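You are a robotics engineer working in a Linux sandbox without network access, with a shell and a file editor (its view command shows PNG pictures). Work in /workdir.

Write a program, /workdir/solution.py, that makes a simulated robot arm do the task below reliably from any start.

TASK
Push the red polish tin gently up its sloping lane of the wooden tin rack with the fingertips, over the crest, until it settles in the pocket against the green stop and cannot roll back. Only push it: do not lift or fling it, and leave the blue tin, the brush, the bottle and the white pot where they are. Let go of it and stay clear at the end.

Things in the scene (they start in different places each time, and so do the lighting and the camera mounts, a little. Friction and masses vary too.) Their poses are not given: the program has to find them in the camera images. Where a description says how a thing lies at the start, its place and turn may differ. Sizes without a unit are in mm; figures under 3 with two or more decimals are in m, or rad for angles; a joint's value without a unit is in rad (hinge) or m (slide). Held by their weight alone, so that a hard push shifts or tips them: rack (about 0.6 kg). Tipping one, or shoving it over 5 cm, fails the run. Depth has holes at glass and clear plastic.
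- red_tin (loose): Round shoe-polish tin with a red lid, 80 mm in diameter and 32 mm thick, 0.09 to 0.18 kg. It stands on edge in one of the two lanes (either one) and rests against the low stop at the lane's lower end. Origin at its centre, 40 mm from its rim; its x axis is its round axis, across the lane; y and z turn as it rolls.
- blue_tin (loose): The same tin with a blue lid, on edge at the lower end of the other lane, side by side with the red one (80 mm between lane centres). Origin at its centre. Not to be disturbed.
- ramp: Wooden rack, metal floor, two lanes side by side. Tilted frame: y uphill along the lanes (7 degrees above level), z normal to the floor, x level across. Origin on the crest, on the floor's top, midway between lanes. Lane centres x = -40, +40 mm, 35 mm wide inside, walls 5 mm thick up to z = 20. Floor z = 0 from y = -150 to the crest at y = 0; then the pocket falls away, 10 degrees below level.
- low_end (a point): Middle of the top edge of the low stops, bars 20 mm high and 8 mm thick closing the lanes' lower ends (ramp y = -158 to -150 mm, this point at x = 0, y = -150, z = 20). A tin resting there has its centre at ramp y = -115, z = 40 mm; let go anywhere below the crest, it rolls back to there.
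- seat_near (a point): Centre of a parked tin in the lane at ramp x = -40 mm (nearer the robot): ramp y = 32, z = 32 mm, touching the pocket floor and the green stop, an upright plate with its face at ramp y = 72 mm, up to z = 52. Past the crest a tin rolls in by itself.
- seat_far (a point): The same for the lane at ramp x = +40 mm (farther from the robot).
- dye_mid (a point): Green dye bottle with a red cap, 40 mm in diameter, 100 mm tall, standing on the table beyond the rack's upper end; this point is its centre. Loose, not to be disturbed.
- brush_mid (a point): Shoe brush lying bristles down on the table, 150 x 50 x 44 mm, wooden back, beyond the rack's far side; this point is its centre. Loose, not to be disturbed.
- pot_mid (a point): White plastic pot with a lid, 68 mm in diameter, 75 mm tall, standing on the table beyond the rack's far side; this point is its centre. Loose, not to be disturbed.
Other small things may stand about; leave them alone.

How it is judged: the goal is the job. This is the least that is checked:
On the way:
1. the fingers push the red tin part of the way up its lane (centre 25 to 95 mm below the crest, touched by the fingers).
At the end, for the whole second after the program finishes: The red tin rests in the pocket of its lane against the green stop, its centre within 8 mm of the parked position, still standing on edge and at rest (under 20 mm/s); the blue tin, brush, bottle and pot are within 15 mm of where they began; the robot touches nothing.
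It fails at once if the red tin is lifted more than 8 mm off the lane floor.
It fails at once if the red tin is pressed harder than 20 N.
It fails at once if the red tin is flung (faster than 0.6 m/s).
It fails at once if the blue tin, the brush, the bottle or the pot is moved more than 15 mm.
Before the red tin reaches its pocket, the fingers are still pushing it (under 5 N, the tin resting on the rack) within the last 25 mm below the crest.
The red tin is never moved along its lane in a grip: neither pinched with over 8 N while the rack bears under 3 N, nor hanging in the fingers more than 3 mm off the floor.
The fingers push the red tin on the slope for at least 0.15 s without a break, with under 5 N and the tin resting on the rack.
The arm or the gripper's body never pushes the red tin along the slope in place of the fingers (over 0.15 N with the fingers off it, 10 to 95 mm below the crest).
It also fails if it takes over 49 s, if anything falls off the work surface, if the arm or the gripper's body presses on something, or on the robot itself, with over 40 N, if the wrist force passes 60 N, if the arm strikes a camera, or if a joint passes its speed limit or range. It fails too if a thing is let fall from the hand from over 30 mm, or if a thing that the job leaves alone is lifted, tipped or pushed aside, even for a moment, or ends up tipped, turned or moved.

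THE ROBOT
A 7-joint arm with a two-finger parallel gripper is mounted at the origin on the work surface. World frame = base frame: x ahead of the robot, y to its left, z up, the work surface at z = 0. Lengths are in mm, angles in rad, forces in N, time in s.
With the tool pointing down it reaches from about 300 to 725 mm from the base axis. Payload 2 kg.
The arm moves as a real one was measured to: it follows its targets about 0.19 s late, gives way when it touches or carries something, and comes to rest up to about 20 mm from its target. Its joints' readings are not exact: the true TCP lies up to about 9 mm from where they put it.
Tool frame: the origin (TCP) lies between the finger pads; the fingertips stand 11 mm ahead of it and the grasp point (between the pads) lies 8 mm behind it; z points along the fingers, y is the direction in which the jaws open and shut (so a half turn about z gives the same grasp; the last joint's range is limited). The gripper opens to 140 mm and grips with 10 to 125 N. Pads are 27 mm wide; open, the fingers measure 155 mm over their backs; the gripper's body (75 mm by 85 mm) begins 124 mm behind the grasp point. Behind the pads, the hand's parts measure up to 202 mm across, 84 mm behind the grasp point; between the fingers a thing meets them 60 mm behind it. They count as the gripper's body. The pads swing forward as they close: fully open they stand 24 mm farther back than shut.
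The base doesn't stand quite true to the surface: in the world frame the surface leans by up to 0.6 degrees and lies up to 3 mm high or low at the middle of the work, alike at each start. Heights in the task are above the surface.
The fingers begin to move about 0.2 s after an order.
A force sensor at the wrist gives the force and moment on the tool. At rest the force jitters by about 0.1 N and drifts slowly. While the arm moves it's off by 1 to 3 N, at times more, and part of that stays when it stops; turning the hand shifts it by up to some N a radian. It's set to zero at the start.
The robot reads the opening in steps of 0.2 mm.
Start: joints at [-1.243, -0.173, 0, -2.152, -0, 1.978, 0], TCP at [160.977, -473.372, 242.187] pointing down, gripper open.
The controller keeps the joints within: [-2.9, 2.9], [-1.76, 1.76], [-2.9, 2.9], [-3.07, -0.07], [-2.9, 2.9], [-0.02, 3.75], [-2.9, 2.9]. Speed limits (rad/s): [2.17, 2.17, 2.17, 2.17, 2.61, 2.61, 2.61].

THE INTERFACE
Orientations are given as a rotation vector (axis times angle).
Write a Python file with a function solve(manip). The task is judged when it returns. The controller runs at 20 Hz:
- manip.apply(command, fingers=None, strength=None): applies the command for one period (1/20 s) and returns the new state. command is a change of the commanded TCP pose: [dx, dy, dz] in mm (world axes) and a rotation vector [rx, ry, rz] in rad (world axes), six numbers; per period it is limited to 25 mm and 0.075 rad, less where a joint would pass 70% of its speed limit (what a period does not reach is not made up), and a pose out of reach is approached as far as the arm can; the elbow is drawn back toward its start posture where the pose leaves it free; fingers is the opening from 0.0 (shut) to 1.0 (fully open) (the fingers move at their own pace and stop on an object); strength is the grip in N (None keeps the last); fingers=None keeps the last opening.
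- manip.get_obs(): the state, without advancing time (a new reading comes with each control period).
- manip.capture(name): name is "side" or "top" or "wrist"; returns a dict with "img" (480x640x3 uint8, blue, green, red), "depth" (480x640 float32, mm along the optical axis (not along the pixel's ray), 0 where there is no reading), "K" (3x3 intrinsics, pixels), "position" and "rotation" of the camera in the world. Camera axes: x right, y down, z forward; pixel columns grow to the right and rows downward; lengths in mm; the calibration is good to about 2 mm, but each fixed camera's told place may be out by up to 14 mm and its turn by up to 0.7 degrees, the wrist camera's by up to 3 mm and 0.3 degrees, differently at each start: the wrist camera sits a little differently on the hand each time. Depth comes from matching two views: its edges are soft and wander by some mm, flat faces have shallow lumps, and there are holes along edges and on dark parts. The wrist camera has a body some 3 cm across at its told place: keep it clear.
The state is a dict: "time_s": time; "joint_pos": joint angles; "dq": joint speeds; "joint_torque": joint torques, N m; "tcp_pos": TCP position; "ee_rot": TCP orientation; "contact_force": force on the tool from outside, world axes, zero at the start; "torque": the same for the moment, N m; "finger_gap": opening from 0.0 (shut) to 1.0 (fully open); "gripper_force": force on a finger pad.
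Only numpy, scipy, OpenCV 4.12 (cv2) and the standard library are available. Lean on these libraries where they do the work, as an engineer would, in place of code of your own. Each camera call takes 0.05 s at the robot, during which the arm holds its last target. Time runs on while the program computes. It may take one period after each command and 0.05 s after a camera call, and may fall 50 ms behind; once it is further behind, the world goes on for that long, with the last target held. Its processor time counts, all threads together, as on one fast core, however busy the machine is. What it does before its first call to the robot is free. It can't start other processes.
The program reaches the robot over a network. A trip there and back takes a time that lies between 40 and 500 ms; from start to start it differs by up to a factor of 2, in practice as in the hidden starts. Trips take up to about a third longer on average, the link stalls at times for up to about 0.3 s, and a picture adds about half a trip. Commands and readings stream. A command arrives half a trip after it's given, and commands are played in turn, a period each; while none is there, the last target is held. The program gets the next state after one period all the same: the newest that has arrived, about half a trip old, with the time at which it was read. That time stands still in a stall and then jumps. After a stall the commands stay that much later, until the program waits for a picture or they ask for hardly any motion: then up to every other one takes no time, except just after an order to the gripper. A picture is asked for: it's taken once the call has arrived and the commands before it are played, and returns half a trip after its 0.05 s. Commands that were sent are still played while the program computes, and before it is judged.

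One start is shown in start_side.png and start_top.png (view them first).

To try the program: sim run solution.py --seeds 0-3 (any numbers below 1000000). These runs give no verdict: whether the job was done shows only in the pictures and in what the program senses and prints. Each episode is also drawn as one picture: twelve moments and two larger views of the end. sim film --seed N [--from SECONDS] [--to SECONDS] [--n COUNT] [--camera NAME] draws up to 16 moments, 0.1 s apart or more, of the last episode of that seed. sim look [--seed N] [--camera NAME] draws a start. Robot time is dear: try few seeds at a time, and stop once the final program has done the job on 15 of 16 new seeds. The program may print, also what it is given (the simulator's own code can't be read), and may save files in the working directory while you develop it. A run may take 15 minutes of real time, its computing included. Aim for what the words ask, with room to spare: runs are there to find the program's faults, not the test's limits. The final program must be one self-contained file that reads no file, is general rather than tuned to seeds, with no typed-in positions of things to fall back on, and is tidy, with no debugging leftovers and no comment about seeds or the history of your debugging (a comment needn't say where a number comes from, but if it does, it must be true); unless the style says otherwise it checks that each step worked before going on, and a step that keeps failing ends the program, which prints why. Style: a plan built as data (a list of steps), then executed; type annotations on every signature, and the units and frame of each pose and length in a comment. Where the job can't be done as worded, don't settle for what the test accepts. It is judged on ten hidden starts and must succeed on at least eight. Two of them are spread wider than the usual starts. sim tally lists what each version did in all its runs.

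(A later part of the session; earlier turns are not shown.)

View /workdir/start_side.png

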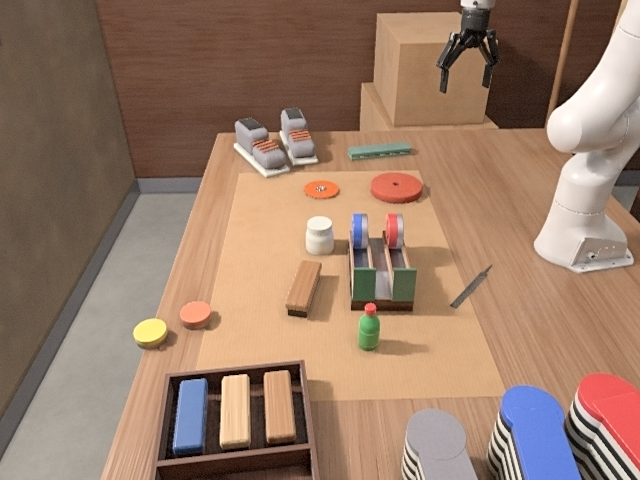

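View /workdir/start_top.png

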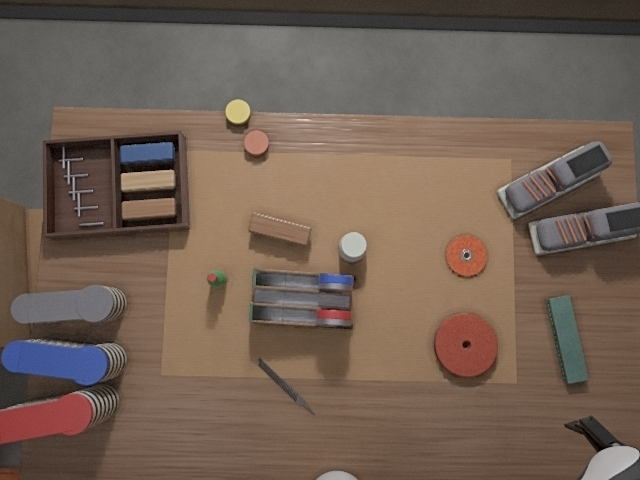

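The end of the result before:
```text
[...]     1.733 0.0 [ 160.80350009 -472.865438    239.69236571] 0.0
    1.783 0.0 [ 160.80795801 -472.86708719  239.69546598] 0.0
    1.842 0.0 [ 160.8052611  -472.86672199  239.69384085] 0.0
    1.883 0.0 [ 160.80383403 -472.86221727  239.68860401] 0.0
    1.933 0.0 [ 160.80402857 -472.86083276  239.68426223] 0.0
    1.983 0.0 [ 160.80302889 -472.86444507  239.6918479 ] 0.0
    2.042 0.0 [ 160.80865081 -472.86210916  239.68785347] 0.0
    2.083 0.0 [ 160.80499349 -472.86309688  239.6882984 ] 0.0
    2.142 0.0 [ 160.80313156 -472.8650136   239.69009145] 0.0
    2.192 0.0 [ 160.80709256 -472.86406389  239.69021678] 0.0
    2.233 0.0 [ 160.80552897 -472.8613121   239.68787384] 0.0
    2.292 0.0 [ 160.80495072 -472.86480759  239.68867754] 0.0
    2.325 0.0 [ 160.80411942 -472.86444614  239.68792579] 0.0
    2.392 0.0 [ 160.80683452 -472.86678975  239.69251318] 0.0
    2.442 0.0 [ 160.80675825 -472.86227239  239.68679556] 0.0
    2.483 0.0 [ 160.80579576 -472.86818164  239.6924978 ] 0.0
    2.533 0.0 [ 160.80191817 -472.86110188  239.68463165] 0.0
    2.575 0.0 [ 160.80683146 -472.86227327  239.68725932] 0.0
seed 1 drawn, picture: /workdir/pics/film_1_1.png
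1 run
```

```bash
cd /workdir; cat > dev/a0.py <<'E'
import pickle,numpy as np,cv2
from scipy.spatial.transform import Rotation as R
np.set_printoptions(precision=3,suppress=True)
d=pickle.load(open('data/p0.pkl','rb'))
def cloud(c):
    v,u=np.mgrid[:480,:640];K=c['K'];z=c['depth']
    p=np.stack([(u-K[0,2])/K[0,0]*z,(v-K[1,2])/K[1,1]*z,z],-1)
    return p@R.from_rotvec(c['rotation']).as_matrix().T+c['position']
s=d['s2'];Rt=R.from_rotvec(s['ee_rot']);w=d['wrist2']
print(Rt.as_matrix());print('cam in tool',Rt.inv().apply(w['position']-s['tcp_pos']));print((Rt.inv()*R.from_rotvec(w['rotation'])).as_matrix())
P=cloud(d['top']);h=cv2.applyColorMap(np.clip((P[...,2]+10)*255/150,0,255).astype('u1'),cv2.COLORMAP_TURBO);h[d['top']['depth']==0]=0
cr=lambda a:cv2.resize(a[220:340,260:420],None,fx=4,fy=4,interpolation=cv2.INTER_NEAREST)
dd=cv2.applyColorMap(np.clip((w['depth']-100)*255/400,0,255).astype('u1'),cv2.COLORMAP_TURBO);dd[w['depth']==0]=0
cv2.imwrite('m.png',np.vstack([np.hstack([cr(d['top']['img']),cr(h)]),np.hstack([w['img'],dd])]))
print(P[245:305:3,350:400:3,2].round())
E
python3 dev/a0.py
```

View /workdir/m.png

```text
[[ 0.322 -0.947 -0.002]
 [-0.947 -0.322  0.005]
 [-0.005 -0.    -1.   ]]
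cam in tool [ -84.521  -15.163 -213.986]
[[-0.     0.968  0.252]
 [-1.    -0.     0.   ]
 [ 0.    -0.252  0.968]]
[[ -11.   -8.   -8.   -8.   -9.   -7.   -7.   -9.   -4.    1.   14.   -0.
    -6.   -8.  -10.   -7.   -9.]
 [ -10.  -10.   -5.   -3.   -8.   -6.   -7.    6.   23.   60.   76.   15.
   -11.   -6.   -7.  -10.   -6.]
 [  -7.  -15.   -7.   -6.    4. 1350. 1350.   74.   97.   97.   92. 1350.
    -6.  -12.   -9.   -5.   -3.]
 [  -8.    4.   18. 1350.   90.   97.  114.  108.  106.  105.   95.   74.
     4.   -7.   -8.   -9.   -6.]
 [  48.   80. 1350.  105.  110.  112.  113.  105.  105.  104.  103.   86.
    28.   -6.  -11.   -7.   -6.]
 [  58.   85.   96.  104.  103.  110.  111.  108.  103.  106.   99.   86.
  1350.   -7.  -15.   -6. 1350.]
 [  41.   78.   96.  100.  103.  108.  107.   98.   91.   77.   69.   43.
    14.   -1.   -8.   -9.   -6.]
 [  36.   64.   94.   93.   90.   71.   56.   51.   49.   46.   42.   24.
    -2.  -17.  -13.  -13.   -5.]
 [  40.   54.   69.   65.   60.   45.   38.   36.   30.   27.   32.   28.
     4.   -4.   -5.  -10.   -9.]
 [  43.   50.   51.   42.   38.   35.   31.   24.   28.   31.   24.   28.
    17.   -3.   -8.   -5.  -10.]
 [  47.   38.   37.   38.   33.   30.   31.   33.   29.   33.   33.   27.
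    14.    4.   -8.  -12.   -7.]
 [  37.   33.   39.   34.   38.   36.   32.   33.   30.   29.   27.   23.
    35.   36.   24.   -5.  -10.]
 [  38.   36.   36.   35.   37.   37.   30.   31.   33.   34.   39.   57.
    82.   89.   83.    9.  -14.]
 [  37.   38.   33.   27.   31.   31.   33.   37.   53.   73.   90.  105.
   105.  101.   92.   32.  -11.]
 [  37.   35.   38.   41.   42.   45.   51.   82.  101.  106.  111.  104.
   111.  100.   99.   62.   -5.]
 [  39.   48.   49.   55.   61.   81.  106.  109.  108.  109.  109.  108.
   107.  103.   98.   85.   13.]
 [  50.   45.   41.   37.   60.   89.   99.  100.  106.  110.  107.  111.
   108.  111.  101.   87. 1350.]
 [  33.   36.   39.   41.   46.   83.   97.  105.  109.  111.  105.  103.
    90. 1350.   62.   54.   15.]
 [  34.   34.   35.   41.   39.   66.   92.   98.   93.   80. 1350.   46.
    35.   22.    9.    3.   -7.]
 [  37.   33.   39.   39.   37.   49.   76. 1350.   56.   35.   23.   10.
    -0.   -2.   -5.   -7.   -8.]]
```

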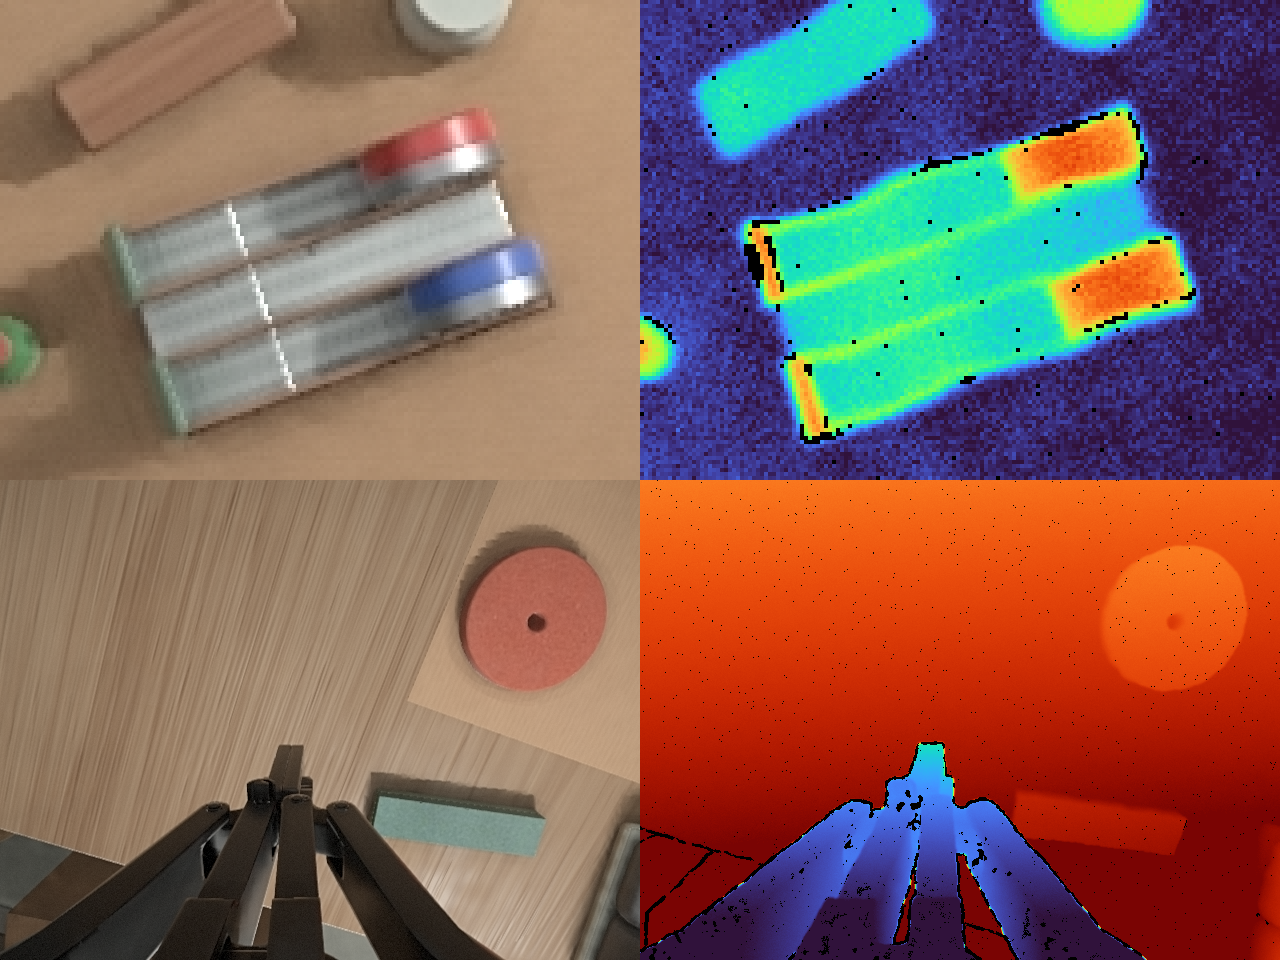

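```bash
cd /workdir; cat > dev/probe1.py <<'E'
import pickle, numpy as np, cv2, time
from scipy.spatial.transform import Rotation as R
np.set_printoptions(precision=2,suppress=True)
def cloud(c):
    v,u=np.mgrid[:480,:640];K=c['K'];z=c['depth']
    p=np.stack([(u-K[0,2])/K[0,0]*z,(v-K[1,2])/K[1,1]*z,z],-1)
    return p@R.from_rotvec(c['rotation']).as_matrix().T+c['position']
def blobs(m,P):
    n,l=cv2.connectedComponents(m.astype('u1'))
    return [np.median(P[l==i],0) for i in range(1,n) if (l==i).sum()>40]
def coarse(c):
    P=cloud(c);h,s,v=cv2.split(cv2.cvtColor(c['img'],cv2.COLOR_BGR2HSV))
    ok=(c['depth']>0)&(P[...,2]>65)&(P[...,2]<150)&(np.abs(P[...,1])<400)
    red=blobs(ok&((h<6)|(h>170))&(s>110),P);blue=blobs(ok&(h>100)&(h<130)&(s>90),P)
    return min(((r,b) for r in red for b in blue),key=lambda p:abs(np.linalg.norm(p[0]-p[1])-80))
def solve(manip):
    s=manip.get_obs();d={'log':[],'w':[]}
    d['top']=manip.capture('top');r,b=coarse(d['top']);print(r,b)
    ax=(r-b)*np.sign((r-b)[0]);yaw=np.arctan2(ax[1],ax[0]);Rz=R.from_euler('z',yaw)
    Rt=Rz*R.from_euler('x',22,degrees=True)*R.from_matrix([[0,-1,0],[-1,0,0],[0,0,-1]])
    cp=s['tcp_pos'].copy();cr=R.from_rotvec(s['ee_rot'])
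    def go(p,rot,T,hold):
        nonlocal cp,cr
        n=int(T*20);t=np.linspace(0,1,n+1);f=np.diff(t**3*(10-15*t+6*t*t))
        dp=p-cp;dr=(rot*cr.inv()).as_rotvec()
        for k in list(f)+[0]*hold:
            cp=cp+dp*k;cr=R.from_rotvec(dr*k)*cr
            s=manip.apply(np.r_[dp*k,dr*k],fingers=0.,strength=20);d['log'].append((cp.copy(),cr.as_rotvec(),s))
        print('err',s['tcp_pos']-cp,np.degrees((R.from_rotvec(s['ee_rot'])*cr.inv()).as_rotvec()),s['contact_force'],s['joint_pos'])
        d['w'].append((manip.capture('wrist'),manip.get_obs()))
    go(r+Rz.apply([0,-20,90]),Rt,3.5,20)
    go(r+Rz.apply([0,-80,45]),Rt,1.5,20)
    go(r+Rz.apply([0,70,63]),Rt,6,20)
    go(r+Rz.apply([0,70,43]),Rt,2,20)
    go(r+Rz.apply([10,70,43]),Rt,2,20)
    go(r+Rz.apply([-10,70,43]),Rt,2,20)
    d['side']=manip.capture('side')
    pickle.dump(d,open(f'/workdir/data/p1_{int(r[0])}.pkl','wb'))
E
sim run dev/probe1.py --seeds 1-2; ls data
```

```text
seed 1: ran (26.13 s)
  peaks (forces smoothed over 0.04 s; joint_speed as a share of its limit): {'wrist_N': 0.62, 'joint_speed': 0.19}
  printed:
    [550.69 -32.31 101.82] [475.57 -59.99 105.26]
    err [-1.4  -5.06 -6.17] [-1.23 -0.8   0.56] [ 0.08 -0.44 -0.8 ] [-0.5   0.24  0.26 -1.8   0.24  1.82  0.88]
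    err [-3.91  1.37 -2.14] [-0.37  0.32 -1.21] [ 0.4  -0.33 -0.75] [-0.46  0.39  0.14 -1.68  0.25  1.82  0.83]
    err [ 1.06 -4.35 -4.73] [-0.29  0.81  1.62] [ 0.39 -0.26 -0.93] [-0.23  0.16  0.1  -1.97  0.33  1.91  0.92]
    err [-2.81 -4.02 -0.06] [-0.64  0.78  0.85] [ 0.33 -0.16 -0.75] [-0.2   0.16  0.08 -2.01  0.34  1.95  0.92]
    err [-10.02  -3.97  -1.6 ] [-0.68  0.51  1.06] [ 0.14 -0.27 -0.81] [-0.19  0.17  0.07 -2.01  0.34  1.96  0.92]
    err [ 2.14 -3.38 -5.05] [-0.73  1.13  0.33] [ 0.42 -0.21 -0.78] [-0.19  0.16  0.06 -2.03  0.34  1.96  0.92]
seed 2: ran (26.32 s)
  peaks (forces smoothed over 0.04 s; joint_speed as a share of its limit): {'wrist_N': 0.56, 'joint_speed': 0.27}
  printed:
    [ 619.26 -208.66  115.35] [ 542.64 -180.26  118.19]
    err [-4.48 -3.47 -5.43] [-1.3  -0.09  0.78] [-0.13 -0.41 -0.01] [-0.71  0.36  0.21 -1.62  0.3   1.9   1.29]
    err [-8.68  3.06 -3.03] [-0.6   1.84 -0.56] [-0.6  -0.11  0.03] [-0.73  0.44  0.14 -1.59  0.31  1.9   1.22]
    err [ 0.95 -3.72 -6.07] [-0.17  0.78  1.67] [-0.12 -0.67 -0.21] [-0.53  0.39  0.16 -1.65  0.34  1.98  1.37]
    err [-2.6  -2.63 -2.36] [-0.32  1.08  0.82] [-0.01 -0.62 -0.48] [-0.52  0.39  0.15 -1.69  0.35  2.02  1.37]
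    err [-10.8    0.16  -2.54] [-0.4   0.99  0.77] [-0.29 -0.04 -0.24] [-0.52  0.4   0.15 -1.68  0.35  2.02  1.37]
    err [ 1.16 -3.19 -6.  ] [-0.15  1.33  0.46] [-0.28 -0.61  0.1 ] [-0.52  0.38  0.15 -1.72  0.36  2.03  1.37]
seed 1 drawn, picture: /workdir/pics/film_3_1.png
seed 2 drawn, picture: /workdir/pics/film_3_2.png
2 run
p0.pkl
p1_550.pkl
p1_619.pkl
```

```bash
cd /workdir; cat > dev/a1.py <<'E'
import pickle,numpy as np,cv2,sys
sys.path.insert(0,'dev')
from probe1 import *
rows=[]
for f in ('550','619'):
    d=pickle.load(open(f'data/p1_{f}.pkl','rb'))
    a=[];b=[]
    for w,s in d['w'][:3]:
        Rt=R.from_rotvec(s['ee_rot']);print('cam in tool',Rt.inv().apply(w['position']-s['tcp_pos']),(Rt.inv()*R.from_rotvec(w['rotation'])).as_rotvec(degrees=True))
        P=cloud(w);h=cv2.applyColorMap(np.clip((P[...,2]+10)*255/150,0,255).astype('u1'),cv2.COLORMAP_TURBO);h[w['depth']==0]=0
        T=Rt.inv().apply(P[w['depth']>0]-s['tcp_pos'])
        for z in (-50,-30,-10,0,5,8,11):
            q=T[(abs(T[:,0])<25)&(abs(T[:,1])<25)&(T[:,2]>z)&(T[:,2]<z+3)]
            if len(q):print('   ',z,len(q),np.percentile(q[:,0],[5,50,95]),np.percentile(q[:,1],[1,50,99]))
        a.append(w['img']);b.append(h)
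    rows+=[np.hstack(a),np.hstack(b)]
cv2.imwrite('m.png',np.vstack(rows[:3]))
E
python3 dev/a1.py
```

View /workdir/m.png

View /workdir/pics/film_3_1.png

```text
cam in tool [ -84.56  -15.   -214.03] [-11.43  11.45 -89.52]
    -50 86 [-13.38 -12.24  -5.62] [-11.95  -1.73  19.05]
    -30 86 [-12.95 -12.22  -4.67] [-11.78  -1.3   20.05]
    -10 52 [-12.78 -12.29  -2.02] [-14.61   0.5    9.33]
    0 49 [-12.69 -12.15  -7.29] [-5.24  0.5   9.26]
    5 19 [-12.29 -11.75   4.58] [-9.68 -1.02 13.15]
    8 16 [-11.53 -11.1    8.89] [-9.88  3.56 12.68]
    11 14 [-10.68  -1.82   7.47] [-5.28 -4.94  9.54]
cam in tool [ -84.53  -15.15 -214.03] [-11.41  11.43 -89.47]
    -50 93 [-14.31 -12.3   -0.3 ] [-15.74  -1.22   9.51]
    -30 92 [-13.06 -12.22   4.61] [-16.51  -0.88  21.88]
    -10 52 [-12.96 -12.45  -7.39] [-5.73  2.35 13.09]
    0 47 [-12.62 -12.32  -4.07] [-5.08  1.5  15.43]
    5 39 [-12.38 -10.52  12.97] [-17.2   -2.23  14.11]
    8 26 [-11.8   -9.18  17.82] [-10.81  -2.99  17.1 ]
    11 14 [-11.16 -10.71   7.67] [-10.     1.95  12.78]
cam in tool [ -84.52  -15.15 -214.  ] [-11.43  11.43 -89.48]
    -50 108 [-13.76 -12.11  -0.78] [-19.12  -0.06  21.46]
    -30 79 [-12.81 -12.22  -5.81] [-13.56  -0.62   8.23]
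    -10 62 [-12.64 -12.19  -4.04] [-7.56  1.04 10.96]
    0 44 [-12.6  -12.21   3.78] [-10.11   0.62   8.89]
    5 23 [-12.56 -11.82  -3.19] [-4.88  3.04 13.31]
    8 13 [-11.54 -10.39   5.17] [-9.11  2.13 13.37]
    11 15 [-10.82   2.14   7.76] [-5.34 -4.81 22.65]
cam in tool [ -84.53  -15.07 -214.02] [-11.44  11.43 -89.5 ]
    -50 87 [-14.41 -11.37  -0.75] [-18.86  -3.24  19.78]
    -30 95 [-12.   -10.88  -3.16] [-12.97  -4.03  18.42]
    -10 48 [-11.58 -11.13   1.17] [-13.26  -2.66   5.5 ]
    0 56 [-11.64 -11.22  -5.49] [-10.36  -1.3    6.42]
    5 31 [-11.4  -10.92   5.43] [-7.83 -0.96 15.14]
    8 24 [-11.03 -10.58   9.57] [-12.37  -1.07   7.92]
    11 4 [-9.86 -9.37 -7.22] [-7.09 -2.94  5.71]
cam in tool [ -84.52  -15.17 -213.98] [-11.44  11.44 -89.47]
    -50 84 [-13.95 -11.16  -0.19] [-19.51  -2.58  18.94]
    -30 97 [-12.24 -11.02  -4.38] [-13.52  -4.11   7.39]
    -10 52 [-11.72 -11.16  -9.6 ] [-7.85 -1.39  8.79]
    0 40 [-11.75 -11.14  -6.86] [-7.54 -1.01  6.95]
    5 24 [-11.48 -11.07  -7.72] [-7.25 -0.82  6.89]
    8 12 [-10.76 -10.27   1.07] [-12.47  -0.26   6.76]
    11 10 [-10.25  -9.61  -6.28] [-5.98  0.83  7.79]
cam in tool [ -84.52  -15.15 -213.99] [-11.44  11.43 -89.48]
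    -50 93 [-12.46 -11.01  -0.21] [-22.42  -2.9   19.27]
    -30 92 [-12.18 -10.95  -4.56] [-16.24  -3.87   8.06]
    -10 52 [-11.49 -10.92  -9.92] [-7.93 -0.27 11.65]
    0 45 [-11.45 -11.17  -0.83] [-10.72  -1.31  10.72]
    5 25 [-11.34 -10.92  -0.35] [-7.95 -2.78  6.48]
    8 17 [-10.79 -10.43   5.66] [-7.81 -3.83  6.49]
    11 9 [-9.72 -9.4   5.03] [-7.8  -6.64  4.4 ]
```

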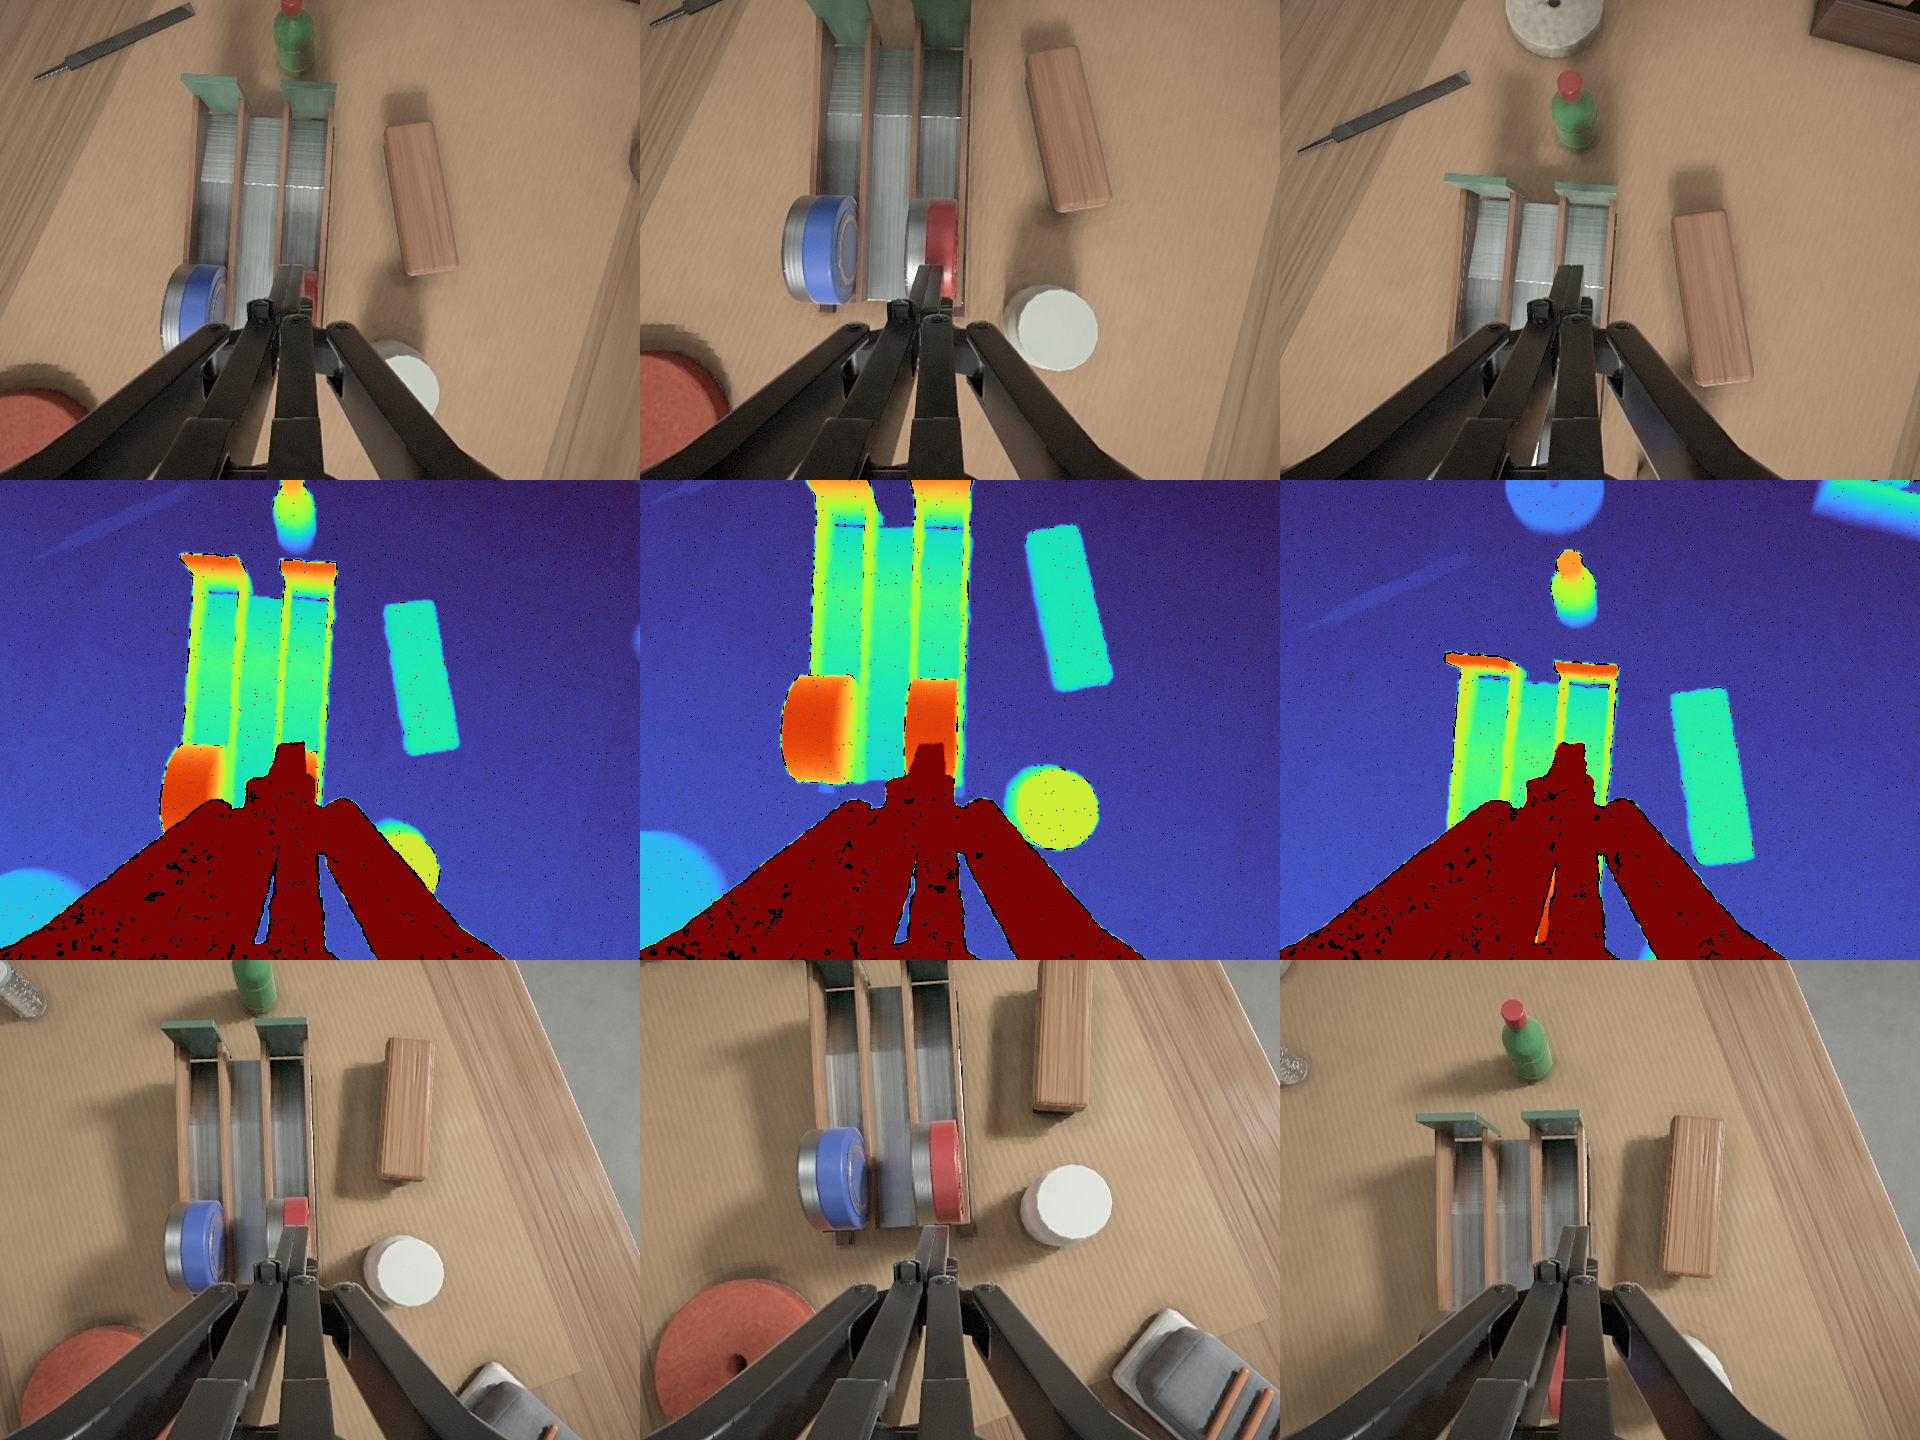

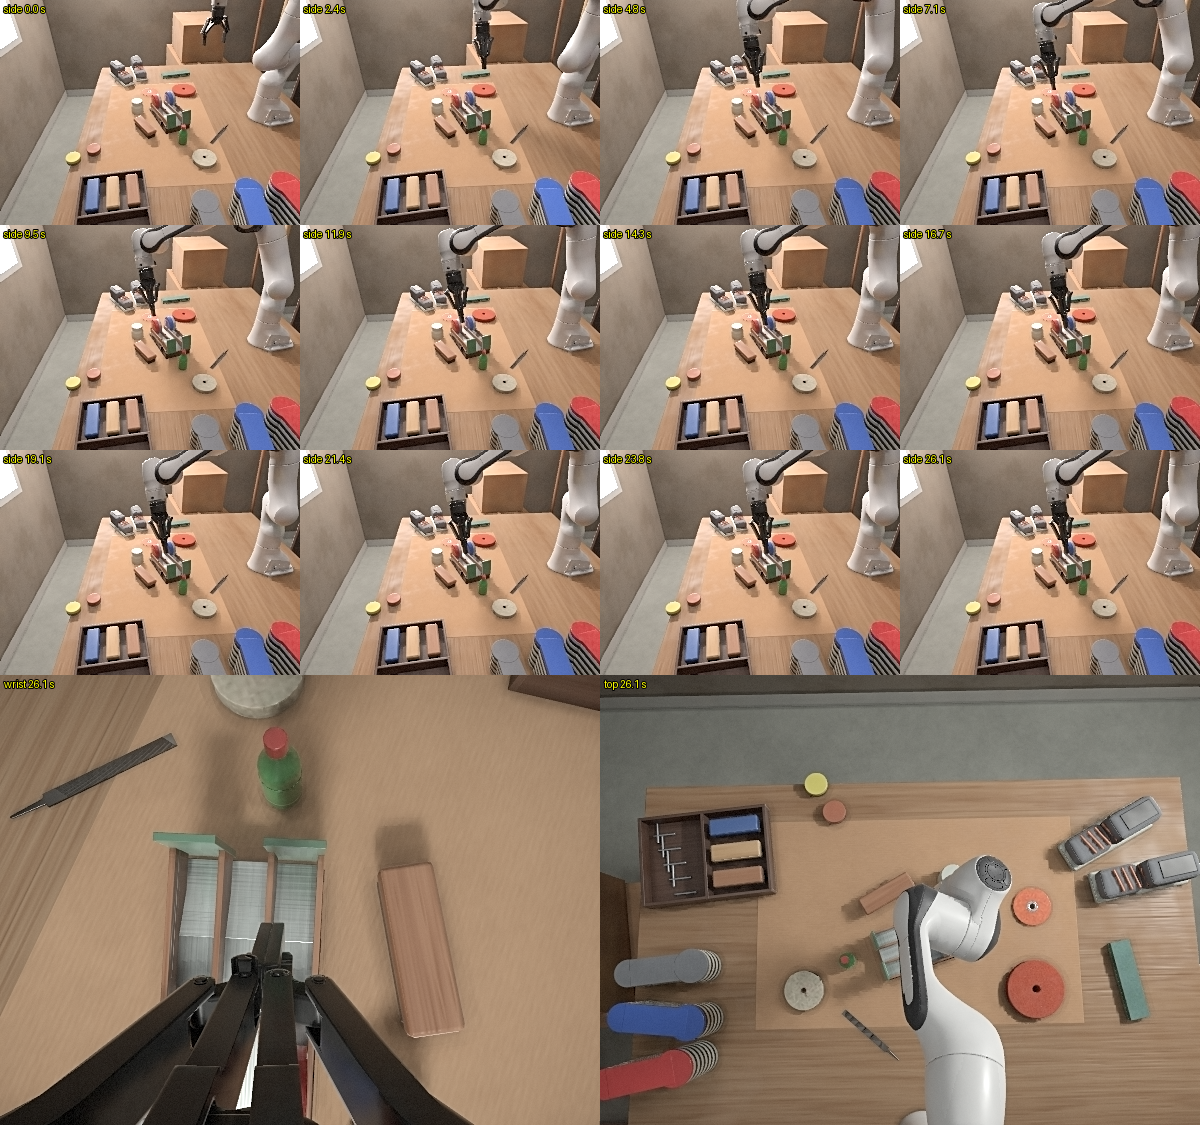

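```bash
cd /workdir; cat > dev/a2.py <<'E'
import pickle,numpy as np,cv2,sys,time
sys.path.insert(0,'dev')
from probe1 import *
from scipy.optimize import least_squares
def box(p,lo,hi):
    q=np.maximum(np.array(lo)-p,p-np.array(hi));return np.linalg.norm(np.maximum(q,0),axis=1)+np.minimum(q.max(1),0)
def sdf(p):
    l=p.copy();l[:,0]=np.abs(np.abs(p[:,0])-40)
    k=R.from_euler('x',17,degrees=True).apply(l)
    t=np.c_[l[:,0],np.hypot(l[:,1]+115,l[:,2]-40)]
    return np.min([box(p,(-62.5,-158,-30),(62.5,0,0)),box(R.from_euler('x',17,degrees=True).apply(p),(-62.5,0,-30),(62.5,75,0)),box(l,(17.5,-158,-5),(22.5,0,20)),box(k,(17.5,0,-5),(22.5,75,20)),box(l,(-22.5,-158,-5),(22.5,-150,20)),box(l,(-22.5,72,-25),(22.5,78,52)),box(t,(-16,-40),(16,40))],0)
rot=lambda a:R.from_euler('ZX',[a,np.radians(7)])
ims=[]
for f in ('550','619'):
    d=pickle.load(open(f'data/p1_{f}.pkl','rb'))
    r,b=coarse(d['top']);ax=(r-b)*np.sign((r-b)[0]);yaw=np.arctan2(ax[1],ax[0])
    x=np.r_[(r+b)/2-rot(yaw).apply([0,-115,75]),yaw]
    for i,c in enumerate([d['top']]+[w for w,s in d['w']]):
        t0=time.time();P=cloud(c)[c['depth']>0]
        for fs in (5,1.5):
            q=rot(x[3]).inv().apply(P-x[:3]);m=(abs(q[:,0])<75)&(q[:,1]>-170)&(q[:,1]<90)&(P[:,2]>x[2]-28)&(q[:,2]<86)
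            Q=P[m][::max(1,m.sum()//2500)]
            s=least_squares(lambda x:sdf(rot(x[3]).inv().apply(Q-x[:3])),x,loss='cauchy',f_scale=fs,x_scale=[1,1,1,.01],max_nfev=25,ftol=1e-4);x=s.x
        print(f,i,x[:3],np.degrees(x[3]).round(2),(abs(s.fun)<3).mean().round(2),s.nfev,round(time.time()-t0,2))
        if i==2:
            q=rot(x[3]).inv().apply(P-x[:3]);q=q[(abs(q[:,0])<75)&(q[:,1]>-180)&(q[:,1]<100)&(q[:,2]<90)&(q[:,2]>-65)]
            im=np.zeros((480,1350,3),'u1');e=sdf(q);col=np.where(abs(e)[:,None]<2,[0,255,0],[0,0,255])
            im[(270-q[:,2]*3).astype(int),(540+q[:,1]*3).astype(int)]=col
            im[(270-q[:,2]*3).astype(int),(1100+q[:,0]*3).astype(int)]=col;ims.append(im)
cv2.imwrite('m.png',np.vstack(ims))
E
python3 dev/a2.py
```

View /workdir/m.png

```text
550 0 [475.05  50.05  45.72] 18.39 0.73 6 0.14
550 1 [486.47  19.46  51.24] 17.45 0.92 3 0.09
550 2 [486.56  19.85  50.67] 17.63 0.93 3 0.07
550 3 [486.23  20.1   52.24] 17.49 0.85 4 0.08
550 4 [486.13  20.42  52.23] 17.42 0.85 4 0.08
550 5 [486.27  20.57  52.37] 17.6 0.85 3 0.06
550 6 [486.4   20.66  52.25] 17.54 0.86 4 0.07
619 0 [606.81 -84.54  60.21] -16.57 0.71 7 0.14
619 1 [596.69 -97.47  48.34] -17.19 0.94 4 0.13
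619 2 [596.55 -98.21  47.52] -17.18 0.94 3 0.07
619 3 [596.08 -96.43  49.46] -17.47 0.89 4 0.08
619 4 [596.17 -96.16  49.6 ] -17.4 0.88 4 0.07
619 5 [596.25 -96.28  49.63] -17.43 0.89 4 0.07
619 6 [596.11 -96.18  49.58] -17.27 0.89 3 0.06
```

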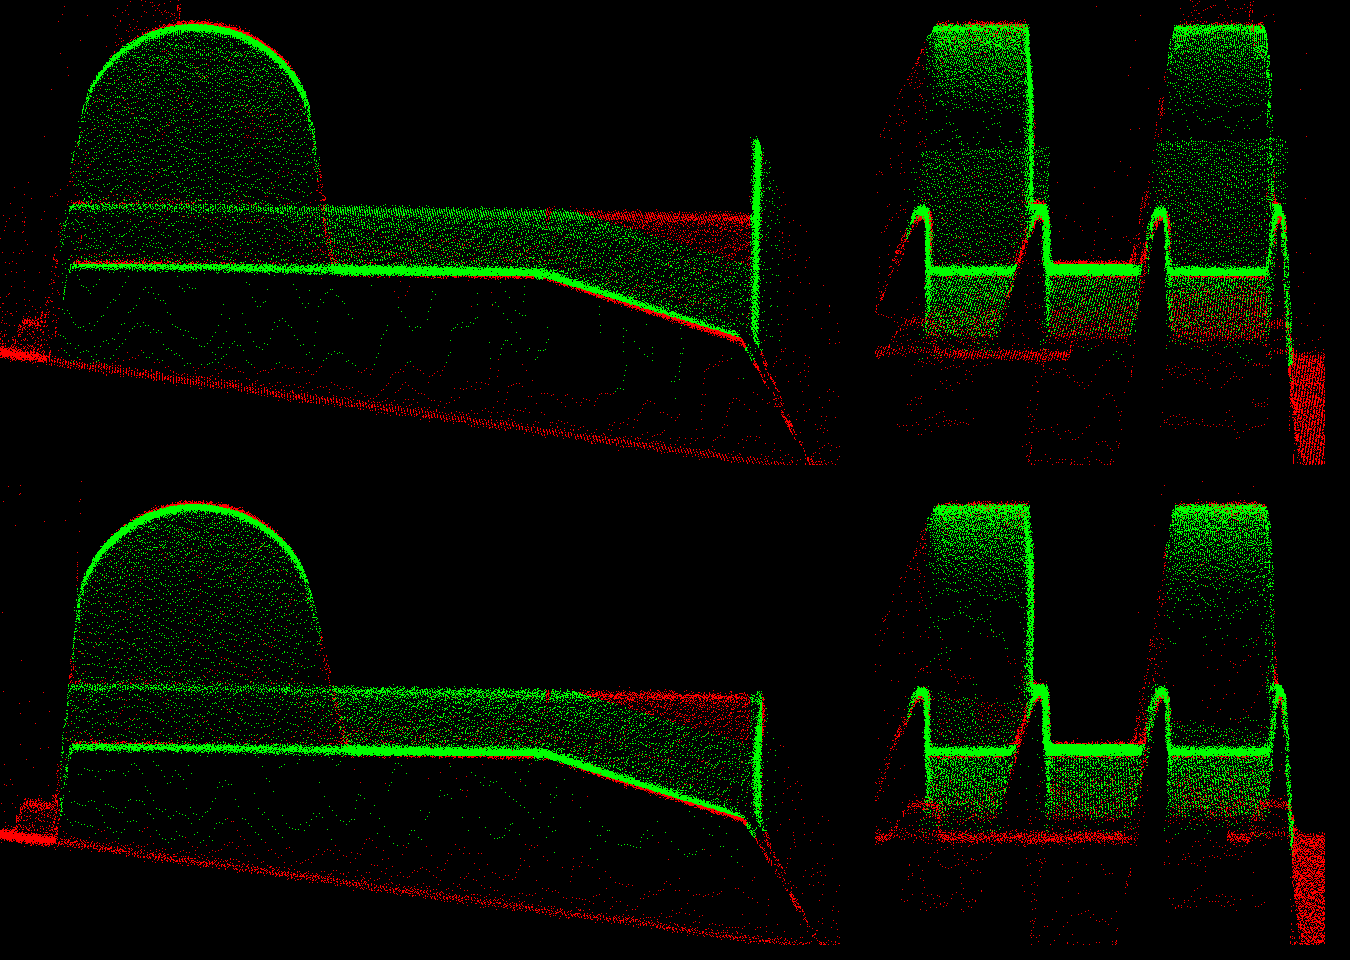

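```bash
cd /workdir; for s in $(seq 10 49); do echo $s $(sim look --seed $s --camera top | cut -d' ' -f2); done > data/looks.txt; cat > dev/a3.py <<'E'
import cv2,numpy as np,pickle
from scipy.spatial.transform import Rotation as R
c=pickle.load(open('data/p0.pkl','rb'))['top'];ims=[]
def W(uv):
    d=R.from_rotvec(c['rotation']).apply(np.linalg.solve(c['K'],[*uv,1]));return (c['position']+d*(105-c['position'][2])/d[2])[:2]+[10,-25]
for l in open('data/looks.txt'):
    sd,f=l.split();im=cv2.imread(f);h,s,v=cv2.split(cv2.cvtColor(im,cv2.COLOR_BGR2HSV))
    def B(m):
        n,_,st,ce=cv2.connectedComponentsWithStats(m.astype('u1'));return [(W(ce[i]),st[i,4]) for i in range(1,n) if 60<st[i,4]<700]
    r,b=min(((r,b) for r in B(((h<5)|(h>170))&(s>100)) for b in B((h>100)&(h<130)&(s>80))),key=lambda p:abs(np.linalg.norm(p[0][0]-p[1][0])-80))
    a=r[0]-b[0];a*=np.sign(a[0]);print(sd,r[0].round(),np.hypot(*r[0]).round(),'yaw',np.degrees(np.arctan2(a[1],a[0])).round(),np.hypot(*a).round(),r[1],b[1],'far' if r[0][0]>b[0][0] else 'near',v.mean().round())
E
python3 dev/a3.py
```

```text
10 [ 643. -166.] 664.0 yaw -17.0 80.0 233 250 far 121.0
11 [543.   5.] 543.0 yaw -19.0 78.0 226 227 near 134.0
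12 [654. -40.] 655.0 yaw -16.0 80.0 232 241 far 137.0
13 [547. -25.] 548.0 yaw -12.0 80.0 253 261 far 120.0
14 [ 656. -186.] 682.0 yaw 12.0 81.0 242 220 near 116.0
15 [537. -92.] 545.0 yaw -21.0 80.0 224 198 near 138.0
16 [563. -71.] 567.0 yaw -8.0 80.0 247 256 far 131.0
17 [ 460. -178.] 494.0 yaw -6.0 78.0 295 221 near 128.0
18 [524. -20.] 524.0 yaw -20.0 78.0 251 275 near 124.0
19 [593. -23.] 594.0 yaw -19.0 80.0 234 219 near 120.0
20 [472.  24.] 472.0 yaw 0.0 77.0 315 234 near 118.0
21 [531. -56.] 534.0 yaw -16.0 80.0 244 205 near 119.0
22 [526. -78.] 532.0 yaw 7.0 81.0 268 236 near 138.0
23 [544. -39.] 545.0 yaw -17.0 79.0 224 285 far 129.0
24 [681. -98.] 688.0 yaw -4.0 80.0 240 231 far 122.0
25 [ 518. -112.] 530.0 yaw -6.0 80.0 232 205 far 134.0
26 [ 470. -102.] 481.0 yaw 5.0 77.0 299 199 near 130.0
27 [ 599. -164.] 621.0 yaw -9.0 80.0 246 274 far 122.0
28 [531.  67.] 536.0 yaw -20.0 79.0 234 267 far 123.0
29 [ 587. -172.] 611.0 yaw -9.0 81.0 253 278 far 135.0
30 [ 603. -157.] 623.0 yaw 3.0 81.0 231 214 near 131.0
31 [521. -89.] 528.0 yaw -5.0 78.0 273 307 far 127.0
32 [477. -43.] 479.0 yaw -6.0 78.0 320 222 near 125.0
33 [ 533. -150.] 554.0 yaw -13.0 81.0 259 308 far 135.0
34 [581.  -7.] 581.0 yaw 5.0 79.0 229 185 near 121.0
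35 [ 640. -172.] 662.0 yaw 16.0 82.0 211 190 near 132.0
36 [ 555. -162.] 578.0 yaw -6.0 79.0 237 288 far 115.0
37 [498.  12.] 498.0 yaw 8.0 80.0 277 322 far 120.0
38 [ 583. -177.] 610.0 yaw 2.0 80.0 227 194 near 137.0
39 [ 514. -137.] 532.0 yaw -9.0 78.0 254 216 near 117.0
40 [450. -26.] 450.0 yaw -16.0 78.0 290 194 near 116.0
41 [ 674. -111.] 683.0 yaw 11.0 82.0 246 205 near 126.0
42 [702.  32.] 703.0 yaw 5.0 81.0 251 214 far 124.0
43 [ 685. -238.] 725.0 yaw 10.0 81.0 256 299 far 114.0
44 [ 544. -186.] 575.0 yaw 18.0 80.0 255 271 far 123.0
45 [ 610. -175.] 634.0 yaw 11.0 81.0 252 234 near 129.0
46 [ 693. -254.] 738.0 yaw 2.0 80.0 239 272 far 123.0
47 [ 619. -109.] 629.0 yaw -16.0 81.0 227 248 far 126.0
48 [ 634. -187.] 661.0 yaw 3.0 81.0 258 221 near 124.0
49 [640.   4.] 640.0 yaw 3.0 80.0 240 231 far 121.0
```

```bash
cd /workdir; cat > dev/kin.py <<'E'
import numpy as np
from scipy.spatial.transform import Rotation as R
from scipy.optimize import least_squares
np.set_printoptions(precision=2,suppress=True)
a=[0,0,0,82.5,-82.5,0,88];d=[333,0,316,0,384,0,0];al=np.array([0,-1,1,1,-1,1,1])*np.pi/2
def fk(q):
    T=np.eye(4)
    for i in range(7):
        c,s,C,S=np.cos(q[i]),np.sin(q[i]),np.cos(al[i]),np.sin(al[i])
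        T=T@np.array([[c,-s,0,a[i]],[s*C,c*C,-S,-d[i]*S],[s*S,c*S,C,d[i]*C],[0,0,0,1]])
    return T
q0=np.array([-1.243,-0.16866,0,-2.15198,0,1.97835,0]);T=np.eye(4);T[:3,:3]=R.from_rotvec([-2.55177941,1.82751717,0.0063367]).as_matrix();T[:3,3]=[160.8,-472.86,239.69]
X=np.linalg.inv(fk(q0))@T;print(X)
for p,yaw in (((450,-80),-16),((600,-240),0),((640,-240),16),((695,-325),2),((740,-340),20),((720,-340),-25)):
  for tilt,lean in ((15,0),(15,10),(15,20),(15,25),(10,25),(15,30)):
    o=[]
    for z in (70,170):
      Rt=R.from_euler('ZXY',[yaw,tilt,-lean],degrees=True)*R.from_matrix([[0,-1,0],[-1,0,0],[0,0,-1]])
      def f(q):
        T=fk(q)@X;return np.r_[T[:3,3]-[*p,z],300*(R.from_matrix(T[:3,:3])*Rt.inv()).as_rotvec(),q[2]*5]
      s=least_squares(f,[-.5,.4,0,-1.6,.3,1.9,1.2]);w=np.array([*p,z])-Rt.apply([0,0,X[2,3]])
      o.append(f'q4 {s.x[3]:.2f} q5 {s.x[4]:.2f} q6 {s.x[5]:.2f} err {np.linalg.norm(s.fun[:6]):.0f} wr {np.hypot(*w[:2]):.0f}')
    print(p,yaw,tilt,lean,o)
E
python3 dev/kin.py
```

```text
[[  1.     0.     0.    -0.01]
 [ -0.     1.    -0.     0.  ]
 [ -0.     0.     1.   339.87]
 [  0.     0.     0.     1.  ]]
(450, -80) -16 15 0 ['q4 -2.51 q5 0.40 q6 2.41 err 0 wr 456', 'q4 -2.42 q5 0.31 q6 2.15 err 0 wr 456']
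(450, -80) -16 15 10 ['q4 -2.69 q5 0.57 q6 2.65 err 0 wr 398', 'q4 -2.62 q5 0.38 q6 2.37 err 0 wr 398']
(450, -80) -16 15 20 ['q4 -2.83 q5 0.94 q6 2.88 err 0 wr 340', 'q4 -2.80 q5 0.49 q6 2.59 err 0 wr 340']
(450, -80) -16 15 25 ['q4 -2.84 q5 1.30 q6 2.97 err 0 wr 313', 'q4 -2.89 q5 0.56 q6 2.72 err 0 wr 313']
(450, -80) -16 10 25 ['q4 -2.87 q5 1.12 q6 3.08 err 0 wr 311', 'q4 -2.90 q5 0.35 q6 2.75 err 0 wr 311']
(450, -80) -16 15 30 ['q4 -2.81 q5 1.78 q6 3.02 err 0 wr 286', 'q4 -2.97 q5 0.68 q6 2.85 err 0 wr 286']
(600, -240) 0 15 0 ['q4 -1.63 q5 0.26 q6 2.03 err 0 wr 684', 'q4 -1.52 q5 0.24 q6 1.83 err 0 wr 684']
(600, -240) 0 15 10 ['q4 -1.87 q5 0.41 q6 2.27 err 0 wr 632', 'q4 -1.79 q5 0.36 q6 2.08 err 0 wr 632']
(600, -240) 0 15 20 ['q4 -2.06 q5 0.66 q6 2.47 err 0 wr 581', 'q4 -2.01 q5 0.54 q6 2.29 err 0 wr 581']
(600, -240) 0 15 25 ['q4 -2.13 q5 0.83 q6 2.55 err 0 wr 557', 'q4 -2.10 q5 0.66 q6 2.39 err 0 wr 557']
(600, -240) 0 10 25 ['q4 -2.18 q5 0.79 q6 2.66 err 0 wr 543', 'q4 -2.15 q5 0.59 q6 2.48 err 0 wr 543']
(600, -240) 0 15 30 ['q4 -2.19 q5 1.02 q6 2.60 err 0 wr 534', 'q4 -2.18 q5 0.80 q6 2.47 err 0 wr 534']
(640, -240) 16 15 0 ['q4 -1.30 q5 0.20 q6 1.85 err 0 wr 739', 'q4 -1.16 q5 0.19 q6 1.65 err 0 wr 739']
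(640, -240) 16 15 10 ['q4 -1.57 q5 0.36 q6 2.08 err 0 wr 696', 'q4 -1.47 q5 0.33 q6 1.89 err 0 wr 696']
(640, -240) 16 15 20 ['q4 -1.77 q5 0.57 q6 2.26 err 0 wr 654', 'q4 -1.70 q5 0.50 q6 2.08 err 0 wr 654']
(640, -240) 16 15 25 ['q4 -1.85 q5 0.70 q6 2.32 err 0 wr 634', 'q4 -1.80 q5 0.60 q6 2.16 err 0 wr 634']
(640, -240) 16 10 25 ['q4 -1.93 q5 0.68 q6 2.44 err 0 wr 614', 'q4 -1.88 q5 0.57 q6 2.27 err 0 wr 614']
(640, -240) 16 15 30 ['q4 -1.92 q5 0.84 q6 2.37 err 0 wr 614', 'q4 -1.88 q5 0.72 q6 2.23 err 0 wr 614']
(695, -325) 2 15 0 ['q4 -0.47 q5 0.15 q6 1.55 err 6 wr 811', 'q4 -0.47 q5 0.10 q6 1.45 err 17 wr 811']
(695, -325) 2 15 10 ['q4 -1.16 q5 0.34 q6 1.98 err 0 wr 761', 'q4 -1.02 q5 0.32 q6 1.78 err 0 wr 761']
(695, -325) 2 15 20 ['q4 -1.48 q5 0.53 q6 2.25 err 0 wr 713', 'q4 -1.40 q5 0.47 q6 2.08 err 0 wr 713']
(695, -325) 2 15 25 ['q4 -1.59 q5 0.66 q6 2.35 err 0 wr 689', 'q4 -1.54 q5 0.57 q6 2.20 err 0 wr 689']
(695, -325) 2 10 25 ['q4 -1.67 q5 0.61 q6 2.46 err 0 wr 673', 'q4 -1.62 q5 0.52 q6 2.30 err 0 wr 673']
(695, -325) 2 15 30 ['q4 -1.68 q5 0.81 q6 2.43 err 0 wr 667', 'q4 -1.65 q5 0.69 q6 2.30 err 0 wr 667']
(740, -340) 20 15 0 ['q4 -0.47 q5 0.04 q6 1.61 err 50 wr 878', 'q4 -0.47 q5 0.04 q6 1.51 err 61 wr 878']
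(740, -340) 20 15 10 ['q4 -0.47 q5 0.11 q6 1.66 err 23 wr 840', 'q4 -0.47 q5 0.09 q6 1.56 err 33 wr 840']
(740, -340) 20 15 20 ['q4 -0.65 q5 0.44 q6 1.78 err 0 wr 802', 'q4 -0.46 q5 0.31 q6 1.60 err 6 wr 802']
(740, -340) 20 15 25 ['q4 -0.95 q5 0.54 q6 1.95 err 0 wr 784', 'q4 -0.80 q5 0.51 q6 1.77 err 0 wr 784']
(740, -340) 20 10 25 ['q4 -1.15 q5 0.53 q6 2.11 err 0 wr 763', 'q4 -1.05 q5 0.48 q6 1.94 err 0 wr 763']
(740, -340) 20 15 30 ['q4 -1.11 q5 0.65 q6 2.05 err 0 wr 767', 'q4 -1.03 q5 0.61 q6 1.90 err 0 wr 767']
(720, -340) -25 15 0 ['q4 -0.63 q5 0.26 q6 1.73 err 0 wr 802', 'q4 -0.47 q5 0.16 q6 1.55 err 9 wr 802']
(720, -340) -25 15 10 ['q4 -1.30 q5 0.34 q6 2.20 err 0 wr 743', 'q4 -1.19 q5 0.31 q6 2.02 err 0 wr 743']
(720, -340) -25 15 20 ['q4 -1.61 q5 0.49 q6 2.53 err 0 wr 685', 'q4 -1.56 q5 0.40 q6 2.37 err 0 wr 685']
(720, -340) -25 15 25 ['q4 -1.72 q5 0.62 q6 2.68 err 0 wr 658', 'q4 -1.69 q5 0.48 q6 2.52 err 0 wr 658']
(720, -340) -25 10 25 ['q4 -1.75 q5 0.45 q6 2.73 err 0 wr 655', 'q4 -1.71 q5 0.33 q6 2.56 err 0 wr 655']
(720, -340) -25 15 30 ['q4 -1.80 q5 0.81 q6 2.80 err 0 wr 631', 'q4 -1.80 q5 0.59 q6 2.67 err 0 wr 631']
```

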